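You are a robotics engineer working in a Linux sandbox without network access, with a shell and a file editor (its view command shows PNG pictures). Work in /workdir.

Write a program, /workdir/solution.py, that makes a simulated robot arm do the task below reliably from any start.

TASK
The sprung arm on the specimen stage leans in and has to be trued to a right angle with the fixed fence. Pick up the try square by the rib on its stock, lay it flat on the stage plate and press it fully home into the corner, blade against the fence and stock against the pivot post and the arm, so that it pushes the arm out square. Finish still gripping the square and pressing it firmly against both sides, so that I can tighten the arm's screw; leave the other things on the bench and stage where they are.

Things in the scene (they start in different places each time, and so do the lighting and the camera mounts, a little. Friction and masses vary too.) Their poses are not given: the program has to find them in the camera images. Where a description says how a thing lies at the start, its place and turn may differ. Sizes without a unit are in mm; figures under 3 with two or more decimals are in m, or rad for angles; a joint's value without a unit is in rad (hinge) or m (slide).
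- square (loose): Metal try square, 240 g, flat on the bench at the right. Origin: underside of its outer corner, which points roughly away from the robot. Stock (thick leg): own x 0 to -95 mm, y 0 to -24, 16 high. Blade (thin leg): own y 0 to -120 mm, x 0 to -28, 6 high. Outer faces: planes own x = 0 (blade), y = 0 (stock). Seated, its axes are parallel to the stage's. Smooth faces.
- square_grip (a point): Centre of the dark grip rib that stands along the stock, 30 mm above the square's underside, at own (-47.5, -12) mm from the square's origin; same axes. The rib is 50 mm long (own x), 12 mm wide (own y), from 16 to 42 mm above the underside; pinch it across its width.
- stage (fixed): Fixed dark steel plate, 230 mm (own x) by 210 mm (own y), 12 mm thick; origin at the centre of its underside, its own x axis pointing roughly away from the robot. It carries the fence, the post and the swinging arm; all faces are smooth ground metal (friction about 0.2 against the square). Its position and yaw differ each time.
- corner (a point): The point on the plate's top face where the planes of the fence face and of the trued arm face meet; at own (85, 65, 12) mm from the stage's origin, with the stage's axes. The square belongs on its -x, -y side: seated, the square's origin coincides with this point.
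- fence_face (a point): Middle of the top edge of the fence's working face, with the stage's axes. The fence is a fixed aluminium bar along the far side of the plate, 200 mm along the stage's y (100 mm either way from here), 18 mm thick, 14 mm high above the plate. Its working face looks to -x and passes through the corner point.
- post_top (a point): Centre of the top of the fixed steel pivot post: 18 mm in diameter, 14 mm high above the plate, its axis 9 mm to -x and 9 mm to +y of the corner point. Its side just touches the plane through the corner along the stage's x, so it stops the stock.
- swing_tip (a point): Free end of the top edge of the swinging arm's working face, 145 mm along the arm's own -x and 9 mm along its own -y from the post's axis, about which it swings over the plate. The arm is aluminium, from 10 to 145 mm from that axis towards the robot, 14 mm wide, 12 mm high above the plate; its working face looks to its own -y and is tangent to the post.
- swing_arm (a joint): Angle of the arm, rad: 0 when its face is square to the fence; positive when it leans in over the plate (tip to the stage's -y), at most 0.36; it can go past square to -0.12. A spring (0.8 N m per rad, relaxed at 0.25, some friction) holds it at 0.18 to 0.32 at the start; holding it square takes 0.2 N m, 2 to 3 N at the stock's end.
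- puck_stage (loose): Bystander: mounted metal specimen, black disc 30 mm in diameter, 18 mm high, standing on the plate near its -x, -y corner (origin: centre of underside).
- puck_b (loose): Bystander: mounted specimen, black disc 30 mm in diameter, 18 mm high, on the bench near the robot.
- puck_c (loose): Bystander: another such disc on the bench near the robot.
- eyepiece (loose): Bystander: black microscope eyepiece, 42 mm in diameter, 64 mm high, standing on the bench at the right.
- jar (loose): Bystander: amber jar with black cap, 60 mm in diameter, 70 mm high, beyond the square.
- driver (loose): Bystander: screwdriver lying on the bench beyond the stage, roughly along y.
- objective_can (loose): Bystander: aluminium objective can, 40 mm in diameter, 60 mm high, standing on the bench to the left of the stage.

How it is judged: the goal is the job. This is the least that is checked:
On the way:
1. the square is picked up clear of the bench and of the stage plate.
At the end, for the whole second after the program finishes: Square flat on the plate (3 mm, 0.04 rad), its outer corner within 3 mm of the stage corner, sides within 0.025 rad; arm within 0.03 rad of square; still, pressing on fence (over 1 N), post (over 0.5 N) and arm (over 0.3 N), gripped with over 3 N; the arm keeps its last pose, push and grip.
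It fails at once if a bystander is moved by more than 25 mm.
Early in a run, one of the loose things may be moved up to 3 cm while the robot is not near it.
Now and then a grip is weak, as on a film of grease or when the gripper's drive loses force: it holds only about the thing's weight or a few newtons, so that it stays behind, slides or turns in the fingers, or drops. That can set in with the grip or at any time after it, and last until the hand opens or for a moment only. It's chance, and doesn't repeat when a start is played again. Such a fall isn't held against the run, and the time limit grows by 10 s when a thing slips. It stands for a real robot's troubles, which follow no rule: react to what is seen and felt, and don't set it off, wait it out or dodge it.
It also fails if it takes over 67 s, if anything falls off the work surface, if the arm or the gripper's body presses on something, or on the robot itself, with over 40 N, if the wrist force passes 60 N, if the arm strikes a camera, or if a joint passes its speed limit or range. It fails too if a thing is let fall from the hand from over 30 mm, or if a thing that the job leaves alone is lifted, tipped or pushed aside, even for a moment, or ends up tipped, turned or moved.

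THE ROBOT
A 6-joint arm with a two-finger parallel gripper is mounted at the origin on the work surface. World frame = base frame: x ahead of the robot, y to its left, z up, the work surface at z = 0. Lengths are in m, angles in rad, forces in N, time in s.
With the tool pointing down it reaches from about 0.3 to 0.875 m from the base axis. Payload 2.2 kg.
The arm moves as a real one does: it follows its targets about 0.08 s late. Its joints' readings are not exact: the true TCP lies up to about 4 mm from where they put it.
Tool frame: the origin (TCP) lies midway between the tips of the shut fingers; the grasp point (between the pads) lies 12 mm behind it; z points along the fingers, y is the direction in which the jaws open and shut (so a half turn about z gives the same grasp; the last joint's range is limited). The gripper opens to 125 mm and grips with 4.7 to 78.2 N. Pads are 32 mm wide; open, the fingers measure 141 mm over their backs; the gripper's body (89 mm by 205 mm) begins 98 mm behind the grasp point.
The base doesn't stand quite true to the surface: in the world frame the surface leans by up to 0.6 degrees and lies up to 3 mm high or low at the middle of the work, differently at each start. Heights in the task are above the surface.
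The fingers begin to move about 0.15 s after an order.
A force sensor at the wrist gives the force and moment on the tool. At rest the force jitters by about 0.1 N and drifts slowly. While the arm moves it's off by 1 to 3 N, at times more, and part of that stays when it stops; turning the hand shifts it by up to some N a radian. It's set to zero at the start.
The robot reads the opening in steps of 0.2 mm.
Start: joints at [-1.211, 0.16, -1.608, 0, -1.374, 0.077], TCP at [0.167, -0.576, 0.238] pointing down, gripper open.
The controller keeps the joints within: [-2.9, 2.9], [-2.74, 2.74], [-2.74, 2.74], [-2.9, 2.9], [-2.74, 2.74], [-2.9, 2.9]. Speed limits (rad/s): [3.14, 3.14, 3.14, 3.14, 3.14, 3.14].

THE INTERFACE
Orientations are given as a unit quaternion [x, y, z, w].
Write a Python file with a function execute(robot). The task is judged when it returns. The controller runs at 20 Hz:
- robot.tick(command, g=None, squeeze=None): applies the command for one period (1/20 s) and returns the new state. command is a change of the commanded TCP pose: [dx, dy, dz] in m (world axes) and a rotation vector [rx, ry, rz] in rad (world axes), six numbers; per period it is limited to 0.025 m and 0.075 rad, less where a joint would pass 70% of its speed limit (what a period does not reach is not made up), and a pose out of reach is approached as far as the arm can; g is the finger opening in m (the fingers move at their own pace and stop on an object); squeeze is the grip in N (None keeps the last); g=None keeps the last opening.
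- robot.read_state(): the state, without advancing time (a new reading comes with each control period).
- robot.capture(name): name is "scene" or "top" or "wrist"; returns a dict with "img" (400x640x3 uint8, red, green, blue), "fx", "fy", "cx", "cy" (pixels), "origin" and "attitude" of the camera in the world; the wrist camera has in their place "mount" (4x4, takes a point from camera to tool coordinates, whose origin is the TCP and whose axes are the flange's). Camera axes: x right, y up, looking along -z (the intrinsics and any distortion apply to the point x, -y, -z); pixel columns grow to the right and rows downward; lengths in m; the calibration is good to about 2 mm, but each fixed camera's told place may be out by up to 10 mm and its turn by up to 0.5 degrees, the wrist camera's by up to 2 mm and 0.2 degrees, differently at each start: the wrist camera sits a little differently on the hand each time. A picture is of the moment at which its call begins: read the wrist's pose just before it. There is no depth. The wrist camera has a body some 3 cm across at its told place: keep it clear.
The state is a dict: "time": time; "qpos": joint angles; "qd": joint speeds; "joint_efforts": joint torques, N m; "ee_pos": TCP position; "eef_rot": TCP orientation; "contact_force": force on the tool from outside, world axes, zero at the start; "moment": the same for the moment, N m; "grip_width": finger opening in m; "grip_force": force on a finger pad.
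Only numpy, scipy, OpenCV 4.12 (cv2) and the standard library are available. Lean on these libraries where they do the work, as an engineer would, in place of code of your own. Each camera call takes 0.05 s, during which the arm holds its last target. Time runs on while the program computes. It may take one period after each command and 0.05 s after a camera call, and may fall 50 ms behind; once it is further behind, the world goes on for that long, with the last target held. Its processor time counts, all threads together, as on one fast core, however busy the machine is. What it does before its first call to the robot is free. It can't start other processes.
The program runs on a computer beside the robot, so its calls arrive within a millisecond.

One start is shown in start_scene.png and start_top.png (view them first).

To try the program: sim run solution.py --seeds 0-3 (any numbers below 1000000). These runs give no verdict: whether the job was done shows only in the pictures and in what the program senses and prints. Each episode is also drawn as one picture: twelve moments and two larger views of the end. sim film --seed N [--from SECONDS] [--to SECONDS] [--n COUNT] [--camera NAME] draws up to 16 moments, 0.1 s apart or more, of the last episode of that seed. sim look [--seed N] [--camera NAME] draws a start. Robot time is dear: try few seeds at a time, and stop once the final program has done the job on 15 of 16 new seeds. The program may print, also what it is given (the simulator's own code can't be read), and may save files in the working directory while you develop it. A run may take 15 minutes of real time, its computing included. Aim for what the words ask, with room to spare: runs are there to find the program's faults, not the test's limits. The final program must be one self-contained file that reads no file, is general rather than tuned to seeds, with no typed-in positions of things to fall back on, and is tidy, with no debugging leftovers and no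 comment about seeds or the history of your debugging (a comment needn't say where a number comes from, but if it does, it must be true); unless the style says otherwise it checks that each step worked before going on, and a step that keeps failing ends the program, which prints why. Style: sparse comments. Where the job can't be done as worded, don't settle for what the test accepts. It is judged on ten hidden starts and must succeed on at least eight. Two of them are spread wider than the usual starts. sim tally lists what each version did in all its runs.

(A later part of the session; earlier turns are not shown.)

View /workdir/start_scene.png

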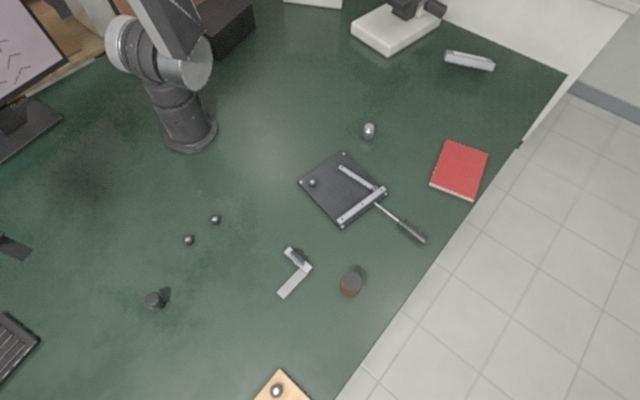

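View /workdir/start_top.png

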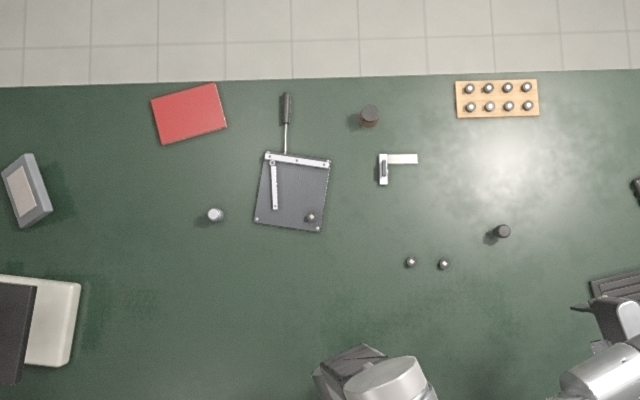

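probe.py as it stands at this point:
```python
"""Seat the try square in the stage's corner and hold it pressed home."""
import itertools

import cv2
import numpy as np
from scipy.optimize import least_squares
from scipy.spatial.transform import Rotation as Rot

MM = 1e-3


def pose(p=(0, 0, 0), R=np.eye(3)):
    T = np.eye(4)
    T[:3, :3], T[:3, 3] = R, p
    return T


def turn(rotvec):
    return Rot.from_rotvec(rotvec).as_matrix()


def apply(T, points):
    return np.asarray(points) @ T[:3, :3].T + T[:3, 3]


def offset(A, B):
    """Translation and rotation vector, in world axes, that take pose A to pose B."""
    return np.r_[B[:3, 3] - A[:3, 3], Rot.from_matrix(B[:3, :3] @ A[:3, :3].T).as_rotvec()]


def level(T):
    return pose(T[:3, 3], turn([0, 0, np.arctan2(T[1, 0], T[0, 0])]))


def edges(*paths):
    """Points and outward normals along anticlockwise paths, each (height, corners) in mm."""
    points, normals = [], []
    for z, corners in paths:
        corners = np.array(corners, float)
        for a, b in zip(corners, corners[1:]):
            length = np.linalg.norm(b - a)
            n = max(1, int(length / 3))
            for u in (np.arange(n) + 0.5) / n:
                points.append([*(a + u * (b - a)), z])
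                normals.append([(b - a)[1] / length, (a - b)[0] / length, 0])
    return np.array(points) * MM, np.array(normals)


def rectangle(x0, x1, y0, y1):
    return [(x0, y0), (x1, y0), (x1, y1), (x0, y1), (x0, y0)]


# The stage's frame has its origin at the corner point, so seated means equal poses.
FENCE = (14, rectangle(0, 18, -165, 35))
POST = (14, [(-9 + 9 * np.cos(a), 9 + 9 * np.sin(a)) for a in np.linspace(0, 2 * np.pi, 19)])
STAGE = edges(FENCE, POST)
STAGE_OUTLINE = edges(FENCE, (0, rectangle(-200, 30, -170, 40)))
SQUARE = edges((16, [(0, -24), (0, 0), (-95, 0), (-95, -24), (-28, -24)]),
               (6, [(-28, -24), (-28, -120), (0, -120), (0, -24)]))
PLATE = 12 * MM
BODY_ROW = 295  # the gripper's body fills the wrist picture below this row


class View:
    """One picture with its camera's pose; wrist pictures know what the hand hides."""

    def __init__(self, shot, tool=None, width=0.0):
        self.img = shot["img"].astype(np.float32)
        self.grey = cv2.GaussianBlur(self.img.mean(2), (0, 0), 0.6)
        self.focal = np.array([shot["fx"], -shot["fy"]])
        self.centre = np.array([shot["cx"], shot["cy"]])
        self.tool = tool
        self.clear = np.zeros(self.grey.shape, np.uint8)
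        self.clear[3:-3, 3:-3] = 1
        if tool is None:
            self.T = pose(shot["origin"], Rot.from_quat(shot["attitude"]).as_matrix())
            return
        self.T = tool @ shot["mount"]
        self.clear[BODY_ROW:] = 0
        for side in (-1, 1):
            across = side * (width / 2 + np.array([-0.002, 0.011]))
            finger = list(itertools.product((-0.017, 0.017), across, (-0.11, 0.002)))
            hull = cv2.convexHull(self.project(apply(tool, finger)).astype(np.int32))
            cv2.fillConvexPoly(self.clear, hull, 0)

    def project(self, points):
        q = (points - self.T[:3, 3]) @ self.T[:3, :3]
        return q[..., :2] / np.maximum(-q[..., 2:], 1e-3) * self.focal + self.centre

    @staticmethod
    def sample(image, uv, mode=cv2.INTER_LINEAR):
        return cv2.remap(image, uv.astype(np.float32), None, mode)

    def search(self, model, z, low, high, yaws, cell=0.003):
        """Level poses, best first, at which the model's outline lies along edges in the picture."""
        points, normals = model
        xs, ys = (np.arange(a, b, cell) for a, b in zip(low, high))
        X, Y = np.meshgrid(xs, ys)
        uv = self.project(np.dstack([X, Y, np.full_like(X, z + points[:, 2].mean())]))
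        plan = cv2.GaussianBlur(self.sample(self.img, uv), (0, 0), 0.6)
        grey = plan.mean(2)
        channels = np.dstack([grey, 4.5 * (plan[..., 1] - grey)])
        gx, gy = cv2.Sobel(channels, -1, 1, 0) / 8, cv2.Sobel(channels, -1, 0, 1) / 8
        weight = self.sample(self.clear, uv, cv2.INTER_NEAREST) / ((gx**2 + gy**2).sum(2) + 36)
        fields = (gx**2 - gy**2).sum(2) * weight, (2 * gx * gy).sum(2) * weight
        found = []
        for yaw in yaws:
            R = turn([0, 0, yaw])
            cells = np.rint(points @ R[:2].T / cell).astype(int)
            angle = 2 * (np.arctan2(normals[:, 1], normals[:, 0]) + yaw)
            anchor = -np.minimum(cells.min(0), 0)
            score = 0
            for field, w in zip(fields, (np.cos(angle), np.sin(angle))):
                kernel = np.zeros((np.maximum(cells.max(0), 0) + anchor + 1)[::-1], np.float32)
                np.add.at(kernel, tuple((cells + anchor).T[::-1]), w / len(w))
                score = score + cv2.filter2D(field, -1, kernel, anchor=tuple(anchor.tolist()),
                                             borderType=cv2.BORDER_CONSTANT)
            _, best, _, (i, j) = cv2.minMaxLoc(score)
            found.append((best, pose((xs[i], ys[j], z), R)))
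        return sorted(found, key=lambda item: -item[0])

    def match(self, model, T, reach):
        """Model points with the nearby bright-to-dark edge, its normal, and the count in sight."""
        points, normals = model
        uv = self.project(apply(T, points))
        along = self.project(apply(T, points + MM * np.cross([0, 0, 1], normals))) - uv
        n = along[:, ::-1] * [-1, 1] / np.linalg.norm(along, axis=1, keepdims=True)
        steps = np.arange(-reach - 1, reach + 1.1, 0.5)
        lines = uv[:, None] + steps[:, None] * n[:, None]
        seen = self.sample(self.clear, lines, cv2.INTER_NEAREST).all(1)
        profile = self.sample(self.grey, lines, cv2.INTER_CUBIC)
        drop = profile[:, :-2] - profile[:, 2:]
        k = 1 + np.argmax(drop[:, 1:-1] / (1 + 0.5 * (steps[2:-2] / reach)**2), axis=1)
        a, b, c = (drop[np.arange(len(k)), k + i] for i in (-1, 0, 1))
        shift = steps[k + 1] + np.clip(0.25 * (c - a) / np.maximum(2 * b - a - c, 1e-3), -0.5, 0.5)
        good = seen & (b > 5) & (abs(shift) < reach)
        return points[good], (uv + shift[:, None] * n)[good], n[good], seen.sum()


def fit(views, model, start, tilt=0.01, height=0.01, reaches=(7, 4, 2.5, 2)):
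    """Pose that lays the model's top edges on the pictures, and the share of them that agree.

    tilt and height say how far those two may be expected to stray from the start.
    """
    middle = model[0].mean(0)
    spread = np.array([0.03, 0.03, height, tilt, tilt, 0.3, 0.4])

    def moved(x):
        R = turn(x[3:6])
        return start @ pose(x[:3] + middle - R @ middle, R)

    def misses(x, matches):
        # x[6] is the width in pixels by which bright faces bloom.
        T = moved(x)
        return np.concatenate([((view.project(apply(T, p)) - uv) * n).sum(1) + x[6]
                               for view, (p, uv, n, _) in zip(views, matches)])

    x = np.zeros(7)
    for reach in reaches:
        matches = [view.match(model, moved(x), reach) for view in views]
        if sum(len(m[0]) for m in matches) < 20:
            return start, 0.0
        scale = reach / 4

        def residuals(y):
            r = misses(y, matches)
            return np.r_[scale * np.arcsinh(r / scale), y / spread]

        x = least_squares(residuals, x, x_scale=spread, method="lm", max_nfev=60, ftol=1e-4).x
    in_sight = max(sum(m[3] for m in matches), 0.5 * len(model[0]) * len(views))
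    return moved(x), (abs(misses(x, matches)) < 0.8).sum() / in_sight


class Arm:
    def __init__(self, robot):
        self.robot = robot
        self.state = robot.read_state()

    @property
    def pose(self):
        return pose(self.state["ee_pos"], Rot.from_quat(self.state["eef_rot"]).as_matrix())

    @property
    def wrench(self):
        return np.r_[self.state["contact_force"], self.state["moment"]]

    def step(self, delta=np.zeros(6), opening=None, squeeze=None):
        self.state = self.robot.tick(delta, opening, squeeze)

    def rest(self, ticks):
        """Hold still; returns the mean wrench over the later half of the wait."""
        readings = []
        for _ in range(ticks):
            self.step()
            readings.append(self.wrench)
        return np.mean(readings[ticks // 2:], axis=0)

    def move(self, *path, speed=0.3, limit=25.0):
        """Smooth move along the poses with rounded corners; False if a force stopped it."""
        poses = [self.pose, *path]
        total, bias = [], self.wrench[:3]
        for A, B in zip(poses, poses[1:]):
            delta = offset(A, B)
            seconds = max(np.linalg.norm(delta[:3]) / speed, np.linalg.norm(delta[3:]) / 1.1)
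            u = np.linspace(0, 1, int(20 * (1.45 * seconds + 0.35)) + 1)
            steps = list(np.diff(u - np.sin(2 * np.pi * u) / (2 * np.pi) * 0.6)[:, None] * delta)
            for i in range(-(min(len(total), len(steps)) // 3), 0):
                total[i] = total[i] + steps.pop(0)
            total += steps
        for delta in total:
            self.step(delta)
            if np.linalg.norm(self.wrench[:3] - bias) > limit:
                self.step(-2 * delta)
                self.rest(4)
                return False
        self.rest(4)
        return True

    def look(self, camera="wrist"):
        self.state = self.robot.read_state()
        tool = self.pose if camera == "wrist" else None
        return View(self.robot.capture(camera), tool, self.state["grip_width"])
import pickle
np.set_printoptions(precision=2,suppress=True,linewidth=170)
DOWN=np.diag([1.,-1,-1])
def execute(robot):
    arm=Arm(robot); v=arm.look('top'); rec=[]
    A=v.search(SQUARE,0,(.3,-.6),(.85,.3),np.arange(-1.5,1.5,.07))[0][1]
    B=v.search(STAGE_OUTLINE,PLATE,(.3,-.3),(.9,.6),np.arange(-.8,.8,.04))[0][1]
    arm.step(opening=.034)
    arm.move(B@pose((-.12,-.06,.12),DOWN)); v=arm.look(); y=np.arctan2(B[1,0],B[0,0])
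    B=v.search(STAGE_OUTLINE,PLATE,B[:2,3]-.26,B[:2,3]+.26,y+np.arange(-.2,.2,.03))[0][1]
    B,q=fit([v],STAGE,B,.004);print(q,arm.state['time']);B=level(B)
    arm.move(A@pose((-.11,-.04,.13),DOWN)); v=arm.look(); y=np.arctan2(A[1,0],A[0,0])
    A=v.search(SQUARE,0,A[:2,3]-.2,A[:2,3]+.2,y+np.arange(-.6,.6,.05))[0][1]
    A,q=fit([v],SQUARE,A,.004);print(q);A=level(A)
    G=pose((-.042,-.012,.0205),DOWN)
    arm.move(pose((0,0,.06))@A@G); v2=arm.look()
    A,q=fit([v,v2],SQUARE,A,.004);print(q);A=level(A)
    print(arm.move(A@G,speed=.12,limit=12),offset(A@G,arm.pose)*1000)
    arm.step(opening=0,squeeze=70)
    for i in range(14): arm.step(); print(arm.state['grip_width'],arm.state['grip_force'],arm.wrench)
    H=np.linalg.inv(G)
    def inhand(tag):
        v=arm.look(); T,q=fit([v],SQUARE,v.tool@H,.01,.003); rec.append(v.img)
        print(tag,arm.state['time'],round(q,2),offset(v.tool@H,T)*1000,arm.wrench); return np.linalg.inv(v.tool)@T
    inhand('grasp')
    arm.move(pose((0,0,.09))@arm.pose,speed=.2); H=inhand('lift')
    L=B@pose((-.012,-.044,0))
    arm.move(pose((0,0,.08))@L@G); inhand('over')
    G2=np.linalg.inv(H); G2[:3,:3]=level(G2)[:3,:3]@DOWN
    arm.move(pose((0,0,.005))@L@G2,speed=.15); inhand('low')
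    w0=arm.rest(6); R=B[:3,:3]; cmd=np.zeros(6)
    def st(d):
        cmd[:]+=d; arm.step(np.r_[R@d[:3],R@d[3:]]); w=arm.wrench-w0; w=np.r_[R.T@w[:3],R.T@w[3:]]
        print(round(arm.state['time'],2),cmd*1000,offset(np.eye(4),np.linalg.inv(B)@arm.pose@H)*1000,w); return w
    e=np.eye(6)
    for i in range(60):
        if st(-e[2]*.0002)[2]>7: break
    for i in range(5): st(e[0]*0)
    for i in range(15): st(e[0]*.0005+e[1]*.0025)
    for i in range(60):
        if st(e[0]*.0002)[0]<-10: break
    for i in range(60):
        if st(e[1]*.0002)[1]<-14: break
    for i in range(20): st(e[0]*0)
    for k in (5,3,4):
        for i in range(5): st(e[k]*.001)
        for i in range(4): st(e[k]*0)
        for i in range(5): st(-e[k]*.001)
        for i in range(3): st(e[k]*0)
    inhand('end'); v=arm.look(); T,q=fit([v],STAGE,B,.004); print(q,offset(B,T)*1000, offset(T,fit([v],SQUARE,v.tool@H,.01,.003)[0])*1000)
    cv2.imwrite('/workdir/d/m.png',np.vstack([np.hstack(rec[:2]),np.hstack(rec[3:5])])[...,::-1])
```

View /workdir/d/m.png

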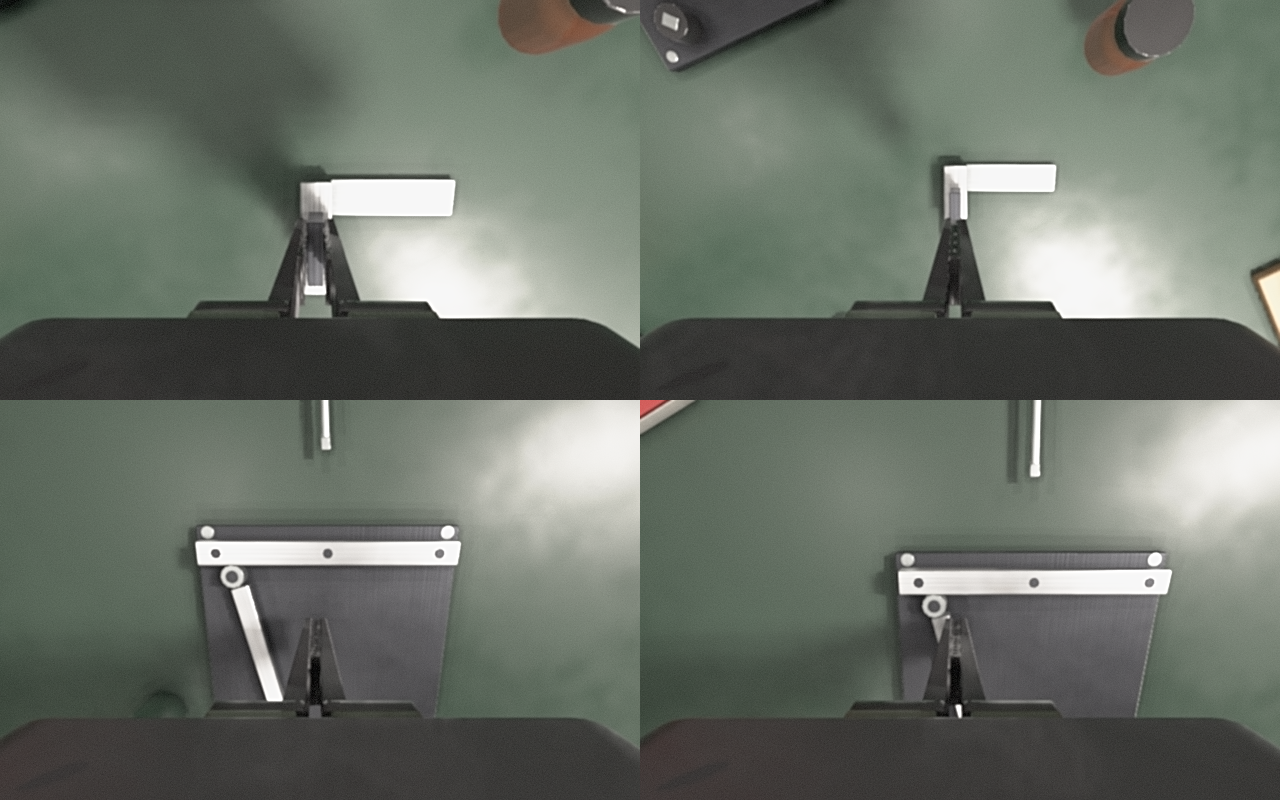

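```bash
cd /workdir; python3 - <<'E'
s=open('probe.py').read()
s=s.replace("arm.step(); print(arm.state['grip_width'],arm.state['grip_force'],arm.wrench)","arm.step()")
s=s.replace("H=inhand('lift')","H=inhand('lift')\n    if arm.state['grip_width']<.008: return")
s=s.replace("print(round(arm.state['time'],2),cmd*1000,offset(np.eye(4),np.linalg.inv(B)@arm.pose@H)*1000,w); return w","LOG.append(np.r_[arm.state['time'],cmd*1000,offset(np.eye(4),np.linalg.inv(B)@arm.pose@H)*1000,w,arm.state['grip_force']]); np.save('/workdir/d/log.npy',LOG); return w")
s=s.replace("import pickle","LOG=[]")
s=s.replace("for i in range(5): st(e[0]*0)\n","for i in range(8): st(e[0]*0)\n    for k in (3,4):\n        for sg,n in ((1,6),(0,3),(-1,12),(0,3),(1,6)):\n            for i in range(n): st(e[k]*.002*sg)\n")
s=s.replace("for k in (5,3,4):","for k in (5,):")
s=s.replace("[...,::-1])\n","[...,::-1].astype(np.uint8))\n")
open('probe.py','w').write(s)
E
sim run probe.py --seeds 11; python3 -c "import matplotlib" ; python3 -c "
import numpy as np
for r in np.load('d/log.npy')[20::2]: print(' '.join('%5.1f'%v for v in r[:7]),'|',' '.join('%5.1f'%v for v in r[7:13]),'|',' '.join('%5.1f'%v for v in r[13:16]),' '.join('%5.2f'%v for v in r[16:19]),int(r[19]))"
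```

View /workdir/d/m.png

```text
seed 11: ran (31.55 s, 0.4 s of it while the program computed)
  peaks (forces smoothed over 0.04 s; joint_speed as a share of its limit): {'wrist_N': 33.27, 'joint_speed': 0.4}
  printed:
    0.9320987654320988 5.1
    1.0
    0.8838028169014085
    True [-0.13 -0.04 -0.2   0.27  0.24 -0.35]
    grasp 11.9 1.0 [ 1.41 -0.52  1.6  -0.08 -1.16 -0.09] [ 2.35  3.55  1.18 -0.03 -0.26  0.  ]
    lift 13.15 0.98 [ 1.24 -0.61  1.15 -1.63 -1.15 -0.3 ] [ 2.03  3.38 -2.45  0.08  0.12 -0.02]
    over 16.3 0.97 [-0.91 -1.05 -1.35  1.53  0.61  0.88] [ 2.31 -0.24 -2.41  0.02 -0.03  0.02]
    low 17.6 1.0 [-0.23 -0.31  0.01 -0.47 -0.12  1.28] [ 2.75  1.15 -2.26  0.13 -0.02 -0.  ]
    end 30.15 0.61 [-0.34 -0.58  0.67 -3.33 -1.48 -3.18] [-12.29  -6.99  29.03  -2.25   2.77  -0.12]
    0.845679012345679 [-0.37  1.18  0.54 -1.08  0.34 -0.75] [ -0.92  -1.83   0.52 -13.36  11.78  -3.46]
seed 11 drawn, picture: /workdir/pics/film_5_11.png
1 run
 19.0   0.0   0.0  -4.2   0.0   0.0   0.0 | -11.9 -43.8   1.0  -1.7   0.8  -0.3 |  -0.2   0.0  -0.2  0.01 -0.00 -0.01 69
 19.1   0.0   0.0  -4.6   0.0   0.0   0.0 | -11.8 -43.7   0.8  -1.7   0.7  -0.3 |  -0.3  -0.0   0.8 -0.02  0.01 -0.01 69
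 19.2   0.0   0.0  -5.0   0.0   0.0   0.0 | -11.6 -43.6   0.7  -1.5   0.3  -0.3 |  -0.9  -0.4   3.9 -0.09  0.05 -0.01 69
 19.3   0.0   0.0  -5.4   0.0   0.0   0.0 | -11.3 -43.4   0.7  -1.3  -0.0  -0.3 |  -1.1  -0.4   6.3 -0.19  0.08 -0.02 69
 19.4   0.0   0.0  -5.6   0.0   0.0   0.0 | -11.1 -43.3   0.7  -1.1  -0.4  -0.3 |  -1.9  -0.8   9.3 -0.22  0.13 -0.02 69
 19.5   0.0   0.0  -5.6   0.0   0.0   0.0 | -11.1 -43.3   0.7  -1.2  -0.4  -0.3 |  -1.9  -0.9   9.9 -0.25  0.15 -0.04 69
 19.6   0.0   0.0  -5.6   0.0   0.0   0.0 | -11.1 -43.2   0.7  -1.1  -0.4  -0.3 |  -2.1  -0.8  10.0 -0.24  0.15 -0.04 69
 19.7   0.0   0.0  -5.6   0.0   0.0   0.0 | -11.1 -43.2   0.7  -1.1  -0.4  -0.3 |  -1.9  -0.9   9.8 -0.26  0.14 -0.03 69
 19.8   0.0   0.0  -5.6   2.0   0.0   0.0 | -11.1 -43.3   0.6  -1.2  -0.4  -0.3 |  -1.9  -1.0  10.0 -0.26  0.15 -0.03 69
 19.9   0.0   0.0  -5.6   6.0   0.0   0.0 | -11.1 -43.2   0.6  -0.1  -0.8   0.9 |  -1.7  -2.6  13.6 -0.66 -0.04 -0.09 69
 20.0   0.0   0.0  -5.6  10.0   0.0   0.0 | -11.1 -43.0   0.6   3.4  -1.3   1.6 |  -1.4  -2.6  13.1 -0.78 -0.18 -0.11 69
 20.1   0.0   0.0  -5.6  12.0   0.0   0.0 | -11.1 -42.9   0.7   7.2  -1.4   1.7 |  -1.2  -2.2  12.5 -0.85 -0.20 -0.09 69
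 20.2   0.0   0.0  -5.6  12.0   0.0   0.0 | -11.1 -42.9   0.7   8.3  -1.4   1.8 |  -0.9  -1.8  12.6 -0.90 -0.20 -0.10 69
 20.3   0.0   0.0  -5.6   8.0   0.0   0.0 | -11.1 -42.9   0.7   8.3  -1.4   1.6 |  -1.2  -1.9  12.5 -0.88 -0.21 -0.09 69
 20.4   0.0   0.0  -5.6   4.0   0.0   0.0 | -11.0 -42.9   0.7   6.8  -1.7   0.1 |  -2.1  -1.4  14.9 -0.57  0.04 -0.04 69
 20.5   0.0   0.0  -5.6   0.0   0.0   0.0 | -11.0 -43.0   0.6   3.3  -1.6  -0.4 |  -2.7  -1.3  14.7 -0.40  0.11 -0.03 69
 20.6   0.0   0.0  -5.6  -4.0   0.0   0.0 | -11.0 -43.0   0.6  -0.5  -1.6  -0.5 |  -2.6  -1.5  15.0 -0.28  0.14 -0.03 69
 20.7   0.0   0.0  -5.6  -8.0   0.0   0.0 | -11.0 -43.1   0.6  -4.4  -1.6  -0.5 |  -2.7  -1.4  14.9 -0.24  0.17 -0.01 69
 20.8   0.0   0.0  -5.6 -12.0   0.0   0.0 | -11.0 -43.1   0.6  -8.3  -1.6  -0.5 |  -2.9  -1.0  15.4 -0.22  0.19 -0.01 69
 20.9   0.0   0.0  -5.6 -12.0   0.0   0.0 | -11.0 -43.0   0.6 -11.2  -1.5  -0.2 |  -3.1  -1.5  15.8 -0.29  0.21 -0.03 69
 21.0   0.0   0.0  -5.6 -10.0   0.0   0.0 | -11.0 -43.0   0.6 -11.3  -1.6  -0.3 |  -3.0  -1.3  15.9 -0.24  0.19 -0.03 69
 21.1   0.0   0.0  -5.6  -6.0   0.0   0.0 | -11.0 -43.0   0.6 -11.0  -1.6   1.1 |  -1.9  -1.8  13.4 -0.44 -0.08 -0.06 69
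 21.2   0.0   0.0  -5.6  -2.0   0.0   0.0 | -11.0 -43.0   0.6  -8.1  -1.6   1.6 |  -1.1  -2.3  13.3 -0.64 -0.17 -0.10 69
 21.3   0.0   0.0  -5.6   0.0   2.0   0.0 | -11.0 -43.0   0.6  -4.4  -1.5   1.8 |  -0.6  -2.5  13.1 -0.65 -0.28 -0.10 69
 21.4   0.0   0.0  -5.6   0.0   6.0   0.0 | -11.0 -43.0   0.6  -2.3   0.2   1.8 |  -1.4  -3.0  14.8 -0.67 -0.22 -0.10 69
 21.5   0.0   0.0  -5.6   0.0  10.0   0.0 | -11.0 -43.0   0.5  -1.9   3.6   1.9 |  -1.3  -2.9  15.3 -0.73 -0.22 -0.10 69
 21.6   0.0   0.0  -5.6   0.0  12.0   0.0 | -11.0 -43.0   0.5  -2.0   7.5   1.7 |  -1.9  -3.2  16.4 -0.75 -0.11 -0.12 69
 21.7   0.0   0.0  -5.6   0.0  12.0   0.0 | -11.0 -43.0   0.5  -2.0   8.6   1.5 |  -2.2  -3.0  16.6 -0.78 -0.12 -0.10 69
 21.8   0.0   0.0  -5.6   0.0   8.0   0.0 | -11.0 -43.0   0.5  -2.0   8.6   1.3 |  -2.0  -3.1  16.5 -0.76 -0.10 -0.10 69
 21.9   0.0   0.0  -5.6   0.0   4.0   0.0 | -10.9 -43.0   0.6  -1.4   6.7  -0.4 |  -2.7  -1.7  14.8 -0.50  0.08 -0.05 69
 22.0   0.0   0.0  -5.6   0.0   0.0   0.0 | -10.9 -43.0   0.6  -1.2   2.9  -0.6 |  -3.2  -1.4  14.6 -0.36  0.13 -0.02 69
 22.1   0.0   0.0  -5.6   0.0  -4.0   0.0 | -10.9 -43.0   0.6  -1.1  -0.9  -0.7 |  -2.5  -1.5  13.5 -0.30  0.15 -0.02 69
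 22.2   0.0   0.0  -5.6   0.0  -8.0   0.0 | -10.9 -43.0   0.7  -1.0  -4.8  -0.6 |  -2.3  -1.3  13.4 -0.28  0.15 -0.01 69
 22.3   0.0   0.0  -5.6   0.0 -12.0   0.0 | -10.9 -43.1   0.8  -1.0  -8.7  -0.5 |  -1.9  -1.0  12.3 -0.24  0.29  0.00 69
 22.4   0.0   0.0  -5.6   0.0 -12.0   0.0 | -10.8 -43.0   0.9  -0.9 -11.7  -0.4 |  -0.4  -1.1  11.9 -0.23  0.33 -0.01 69
 22.5   0.0   0.0  -5.6   0.0 -10.0   0.0 | -10.8 -43.0   0.9  -0.9 -11.8  -0.5 |  -0.5  -1.1  12.3 -0.19  0.40  0.01 69
 22.6   0.0   0.0  -5.6   0.0  -6.0   0.0 | -10.8 -42.9   0.9  -1.0 -11.4   1.4 |  -0.3  -1.6  13.3 -0.40  0.24 -0.03 69
 22.7   0.0   0.0  -5.6   0.0  -2.0   0.0 | -10.9 -42.8   0.7  -1.3  -8.1   1.9 |  -0.3  -2.2  13.2 -0.51 -0.07 -0.05 69
 22.8   0.5   2.5  -5.6   0.0   0.0   0.0 | -11.0 -42.8   0.6  -1.6  -4.3   1.7 |  -1.1  -2.5  14.0 -0.55 -0.17 -0.05 69
 22.9   1.5   7.5  -5.6   0.0   0.0   0.0 |  -9.9 -40.8   0.6  -2.9  -2.5   0.4 |  -1.4  -4.1  14.2 -0.79 -0.11 -0.09 69
 23.0   2.5  12.5  -5.6   0.0   0.0   0.0 |  -8.2 -35.5   0.6  -2.0  -3.4   0.1 |  -1.7  -2.6  14.7 -0.72 -0.25 -0.11 69
 23.1   3.5  17.5  -5.6   0.0   0.0   0.0 |  -7.1 -30.5   0.6  -2.1  -3.4   0.0 |  -0.9  -3.2  14.2 -0.74 -0.27 -0.10 69
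 23.2   4.5  22.5  -5.6   0.0   0.0   0.0 |  -6.1 -25.5   0.7  -2.1  -3.4   0.0 |  -1.3  -3.4  14.5 -0.74 -0.29 -0.09 69
 23.3   5.5  27.5  -5.6   0.0   0.0   0.0 |  -5.0 -20.5   0.7  -2.1  -3.4  -0.0 |  -0.9  -2.9  14.6 -0.75 -0.29 -0.09 69
 23.4   6.5  32.5  -5.6   0.0   0.0   0.0 |  -4.3 -16.2   0.6  -3.6  -2.7   0.7 |  -1.0  -4.8  16.4 -1.27 -0.33 -0.04 69
 23.5   7.5  37.5  -5.6   0.0   0.0   0.0 |  -3.4 -11.5   0.7  -4.2  -2.2   0.9 |  -1.4  -4.7  16.4 -1.34 -0.29 -0.01 69
 23.6   7.9  37.5  -5.6   0.0   0.0   0.0 |  -2.5  -7.5   0.7  -3.8  -2.4   1.8 |  -1.3  -3.9  17.3 -1.27 -0.24 -0.00 69
 23.7   8.3  37.5  -5.6   0.0   0.0   0.0 |  -2.5  -7.3   0.6  -4.1  -1.9   1.8 |  -2.1  -4.5  17.6 -1.21 -0.11  0.01 69
 23.8   8.7  37.5  -5.6   0.0   0.0   0.0 |  -2.5  -7.3   0.6  -4.3  -1.7   1.7 |  -2.6  -4.7  17.6 -1.26 -0.08  0.03 69
 23.9   9.1  37.5  -5.6   0.0   0.0   0.0 |  -2.5  -7.3   0.6  -4.8  -1.3   1.9 |  -2.6  -5.2  18.2 -1.33  0.02  0.01 69
 24.0   9.5  37.5  -5.6   0.0   0.0   0.0 |  -2.5  -7.3   0.6  -5.2  -0.8   2.1 |  -3.2  -5.3  18.6 -1.43  0.11 -0.02 69
 24.1   9.9  37.5  -5.6   0.0   0.0   0.0 |  -2.4  -7.1   0.6  -5.4  -0.7   2.9 |  -3.0  -5.4  18.9 -1.45  0.14  0.02 69
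 24.2  10.3  37.5  -5.6   0.0   0.0   0.0 |  -2.2  -7.0   0.6  -5.4  -0.4   3.2 |  -3.8  -5.1  19.0 -1.33  0.29  0.03 69
 24.3  10.7  37.5  -5.6   0.0   0.0   0.0 |  -2.0  -6.8   0.6  -5.3  -0.3   3.5 |  -4.2  -4.8  19.3 -1.23  0.39  0.05 69
 24.4  11.1  37.5  -5.6   0.0   0.0   0.0 |  -1.6  -6.7   0.6  -5.1  -0.3   3.8 |  -4.4  -4.2  19.2 -1.12  0.47  0.07 69
 24.5  11.5  37.5  -5.6   0.0   0.0   0.0 |  -1.2  -6.5   0.7  -4.8  -0.3   3.9 |  -4.4  -4.0  19.4 -1.10  0.48  0.07 69
 24.6  11.9  37.5  -5.6   0.0   0.0   0.0 |  -1.2  -6.5   0.6  -4.9   0.3   3.6 |  -5.1  -4.2  19.8 -1.07  0.65  0.06 69
 24.7  12.3  37.5  -5.6   0.0   0.0   0.0 |  -1.0  -6.4   0.6  -4.8   0.8   2.9 |  -5.9  -4.3  20.2 -1.02  0.78 -0.00 69
 24.8  12.7  37.5  -5.6   0.0   0.0   0.0 |  -0.9  -6.4   0.6  -4.8   1.4   2.4 |  -6.5  -4.1  20.8 -0.99  0.94 -0.03 69
 24.9  13.1  37.5  -5.6   0.0   0.0   0.0 |  -0.8  -6.4   0.6  -4.8   1.9   1.8 |  -7.0  -4.0  21.1 -0.98  1.11 -0.09 69
 25.0  13.5  37.5  -5.6   0.0   0.0   0.0 |  -0.8  -6.4   0.6  -4.9   2.6   1.3 |  -7.8  -3.9  21.8 -0.95  1.26 -0.14 69
 25.1  13.9  37.5  -5.6   0.0   0.0   0.0 |  -0.8  -6.4   0.6  -5.1   3.3   1.2 |  -8.4  -3.8  22.4 -0.93  1.45 -0.12 69
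 25.2  14.3  37.5  -5.6   0.0   0.0   0.0 |  -0.8  -6.4   0.6  -5.2   4.0   1.2 |  -9.1  -3.9  23.1 -0.91  1.64 -0.13 69
 25.3  14.7  37.5  -5.6   0.0   0.0   0.0 |  -0.8  -6.4   0.6  -5.4   4.8   1.1 | -10.0  -3.9  23.8 -0.89  1.81 -0.12 69
 25.4  14.7  37.9  -5.6   0.0   0.0   0.0 |  -0.8  -6.4   0.6  -5.7   5.4   1.0 | -10.5  -4.3  24.4 -0.94  1.94 -0.12 69
 25.5  14.7  38.3  -5.6   0.0   0.0   0.0 |  -0.8  -6.4   0.6  -6.1   5.7   1.0 | -11.2  -4.5  25.1 -1.01  2.02 -0.12 69
 25.6  14.7  38.7  -5.6   0.0   0.0   0.0 |  -0.8  -6.4   0.5  -6.6   6.2   1.0 | -11.1  -4.8  25.6 -1.09  2.10 -0.15 69
 25.7  14.7  39.1  -5.6   0.0   0.0   0.0 |  -0.8  -6.4   0.5  -7.0   6.6   0.8 | -11.6  -4.9  26.2 -1.17  2.16 -0.09 69
 25.8  14.7  39.5  -5.6   0.0   0.0   0.0 |  -0.8  -6.4   0.5  -7.4   7.0   0.6 | -11.6  -5.2  26.6 -1.22  2.24 -0.09 69
 25.9  14.7  39.9  -5.6   0.0   0.0   0.0 |  -0.8  -6.4   0.5  -7.9   7.4   0.4 | -12.3  -5.6  27.1 -1.31  2.33 -0.06 69
 26.0  14.7  40.3  -5.6   0.0   0.0   0.0 |  -0.8  -6.4   0.5  -8.5   7.7   0.3 | -12.3  -6.2  27.7 -1.46  2.29 -0.04 69
 26.1  14.7  40.7  -5.6   0.0   0.0   0.0 |  -0.8  -6.4   0.5  -9.1   7.9   0.2 | -11.9  -6.9  28.0 -1.69  2.22 -0.04 69
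 26.2  14.7  41.1  -5.6   0.0   0.0   0.0 |  -0.8  -6.4   0.5  -9.7   8.1  -0.1 | -11.6  -7.7  28.4 -1.91  2.15 -0.05 69
 26.3  14.7  41.5  -5.6   0.0   0.0   0.0 |  -0.8  -6.4   0.5 -10.4   8.4  -0.3 | -11.4  -8.5  28.9 -2.12  2.08 -0.07 69
 26.4  14.7  41.9  -5.6   0.0   0.0   0.0 |  -0.8  -6.4   0.5 -11.0   8.6  -0.6 | -11.3  -9.2  29.2 -2.32  2.01 -0.10 69
 26.5  14.7  42.3  -5.6   0.0   0.0   0.0 |  -0.8  -6.3   0.5 -11.5   8.8  -1.1 | -11.0  -9.6  29.7 -2.51  1.96 -0.11 69
 26.6  14.7  42.7  -5.6   0.0   0.0   0.0 |  -0.8  -6.3   0.5 -12.3   8.9  -1.1 | -11.3 -10.2  29.9 -2.63  1.94 -0.14 69
 26.7  14.7  43.1  -5.6   0.0   0.0   0.0 |  -0.8  -6.2   0.4 -12.9   9.1  -1.3 | -11.2 -10.9  30.1 -2.80  1.93 -0.15 69
 26.8  14.7  43.5  -5.6   0.0   0.0   0.0 |  -0.8  -6.2   0.4 -13.5   9.2  -1.5 | -11.1 -11.2  30.7 -2.91  1.92 -0.18 69
 26.9  14.7  43.9  -5.6   0.0   0.0   0.0 |  -0.8  -5.9   0.4 -13.8   9.3  -1.5 | -11.1 -11.3  30.8 -2.98  1.92 -0.18 69
 27.0  14.7  44.3  -5.6   0.0   0.0   0.0 |  -0.8  -5.6   0.4 -13.8   9.3  -1.6 | -10.9 -11.1  30.6 -2.99  1.92 -0.17 69
 27.1  14.7  44.7  -5.6   0.0   0.0   0.0 |  -0.8  -5.2   0.4 -13.9   9.4  -1.5 | -11.0 -11.2  30.6 -2.98  1.91 -0.17 69
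 27.2  14.7  45.1  -5.6   0.0   0.0   0.0 |  -0.8  -4.8   0.4 -13.9   9.4  -1.5 | -10.9 -11.5  30.7 -3.01  1.91 -0.18 69
 27.3  14.7  45.5  -5.6   0.0   0.0   0.0 |  -0.8  -4.4   0.4 -14.0   9.4  -1.5 | -11.0 -11.6  30.8 -3.01  1.92 -0.17 69
 27.4  14.7  45.9  -5.6   0.0   0.0   0.0 |  -0.8  -4.1   0.4 -14.0   9.4  -1.5 | -11.1 -11.3  30.6 -3.04  1.91 -0.16 69
 27.5  14.7  46.3  -5.6   0.0   0.0   0.0 |  -0.8  -3.7   0.4 -14.1   9.4  -1.4 | -10.7 -11.6  30.9 -3.05  1.91 -0.17 69
 27.6  14.7  46.7  -5.6   0.0   0.0   0.0 |  -0.9  -3.3   0.4 -14.1   9.5  -1.4 | -10.8 -11.8  30.7 -3.06  1.90 -0.16 69
 27.7  14.7  47.1  -5.6   0.0   0.0   0.0 |  -0.8  -2.9   0.4 -14.1   9.5  -1.4 | -10.9 -11.5  31.0 -3.07  1.91 -0.16 69
 27.8  14.7  47.5  -5.6   0.0   0.0   0.0 |  -0.8  -2.5   0.4 -14.2   9.5  -1.4 | -11.1 -11.7  30.9 -3.07  1.91 -0.15 69
 27.9  14.7  47.9  -5.6   0.0   0.0   0.0 |  -0.8  -2.2   0.4 -14.2   9.5  -1.4 | -10.9 -11.7  31.1 -3.07  1.91 -0.15 69
 28.0  14.7  48.3  -5.6   0.0   0.0   0.0 |  -0.8  -1.8   0.4 -14.3   9.5  -1.3 | -11.1 -11.5  30.8 -3.10  1.90 -0.15 69
 28.1  14.7  48.7  -5.6   0.0   0.0   0.0 |  -0.9  -1.4   0.4 -14.4   9.6  -1.4 | -11.1 -11.7  31.5 -3.13  1.92 -0.14 69
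 28.2  14.7  49.1  -5.6   0.0   0.0   0.0 |  -0.9  -1.1   0.4 -14.4   9.6  -1.3 | -11.3 -11.9  31.0 -3.12  1.91 -0.16 69
 28.3  14.7  49.5  -5.6   0.0   0.0   0.0 |  -0.9  -0.8   0.4 -14.7   9.6  -1.2 | -11.3 -11.9  31.6 -3.14  1.93 -0.15 69
 28.4  14.7  49.5  -5.6   0.0   0.0   0.0 |  -0.9  -0.4   0.4 -14.7   9.6  -1.1 | -11.3 -11.6  31.3 -3.13  1.92 -0.14 69
 28.5  14.7  49.5  -5.6   0.0   0.0   0.0 |  -0.9  -0.4   0.4 -14.7   9.6  -1.1 | -11.1 -11.8  31.4 -3.14  1.93 -0.15 69
 28.6  14.7  49.5  -5.6   0.0   0.0   0.0 |  -0.9  -0.4   0.4 -14.7   9.6  -1.1 | -11.2 -11.8  31.3 -3.15  1.95 -0.14 69
 28.7  14.7  49.5  -5.6   0.0   0.0   0.0 |  -0.9  -0.4   0.4 -14.7   9.6  -1.2 | -11.3 -11.6  31.3 -3.12  1.92 -0.15 69
 28.8  14.7  49.5  -5.6   0.0   0.0   0.0 |  -0.9  -0.4   0.4 -14.7   9.6  -1.2 | -11.3 -11.7  31.3 -3.13  1.93 -0.16 69
 28.9  14.7  49.5  -5.6   0.0   0.0   0.0 |  -0.9  -0.4   0.4 -14.6   9.5  -1.1 | -11.2 -11.7  31.4 -3.13  1.94 -0.14 69
 29.0  14.7  49.5  -5.6   0.0   0.0   0.0 |  -0.9  -0.4   0.4 -14.7   9.6  -1.1 | -11.4 -11.8  31.4 -3.13  1.93 -0.15 69
 29.1  14.7  49.5  -5.6   0.0   0.0   0.0 |  -0.9  -0.4   0.4 -14.7   9.6  -1.1 | -11.2 -11.9  31.1 -3.14  1.93 -0.15 69
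 29.2  14.7  49.5  -5.6   0.0   0.0   0.0 |  -0.9  -0.4   0.4 -14.7   9.6  -1.1 | -11.4 -11.7  31.2 -3.12  1.94 -0.14 69
 29.3  14.7  49.5  -5.6   0.0   0.0   0.0 |  -0.9  -0.4   0.4 -14.7   9.6  -1.1 | -11.3 -11.6  31.2 -3.14  1.93 -0.15 69
 29.4  14.7  49.5  -5.6   0.0   0.0   2.0 |  -0.9  -0.4   0.4 -14.6   9.5  -1.1 | -11.4 -11.5  31.1 -3.13  1.94 -0.13 69
 29.5  14.7  49.5  -5.6   0.0   0.0   4.0 |  -0.9  -0.4   0.4 -14.6   9.6  -0.4 | -11.4 -11.9  31.3 -3.13  1.93 -0.23 69
 29.6  14.7  49.5  -5.6   0.0   0.0   5.0 |  -0.9  -0.3   0.4 -14.5   9.5   1.1 | -11.3 -11.7  31.3 -3.13  1.89 -0.28 69
 29.7  14.7  49.5  -5.6   0.0   0.0   5.0 |  -0.9  -0.3   0.4 -14.5   9.6   1.3 | -11.3 -11.6  31.2 -3.10  1.90 -0.29 69
 29.8  14.7  49.5  -5.6   0.0   0.0   4.0 |  -0.9  -0.3   0.4 -14.5   9.6   1.3 | -11.3 -11.5  31.1 -3.10  1.91 -0.30 69
 29.9  14.7  49.5  -5.6   0.0   0.0   2.0 |  -0.9  -0.3   0.4 -14.6   9.6   1.0 | -11.0 -11.5  31.4 -3.10  1.92 -0.26 69
 30.0  14.7  49.5  -5.6   0.0   0.0   0.0 |  -0.9  -0.3   0.4 -14.5   9.5   0.1 | -11.3 -11.4  31.4 -3.07  1.93 -0.17 69
 30.1  14.7  49.5  -5.6   0.0   0.0   0.0 |  -0.9  -0.3   0.4 -14.5   9.5  -0.8 | -11.5 -11.4  31.2 -3.05  1.93 -0.14 69
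Traceback (most recent call last):
  File "<string>", line 1, in <module>
    import matplotlib
ModuleNotFoundError: No module named 'matplotlib'
```

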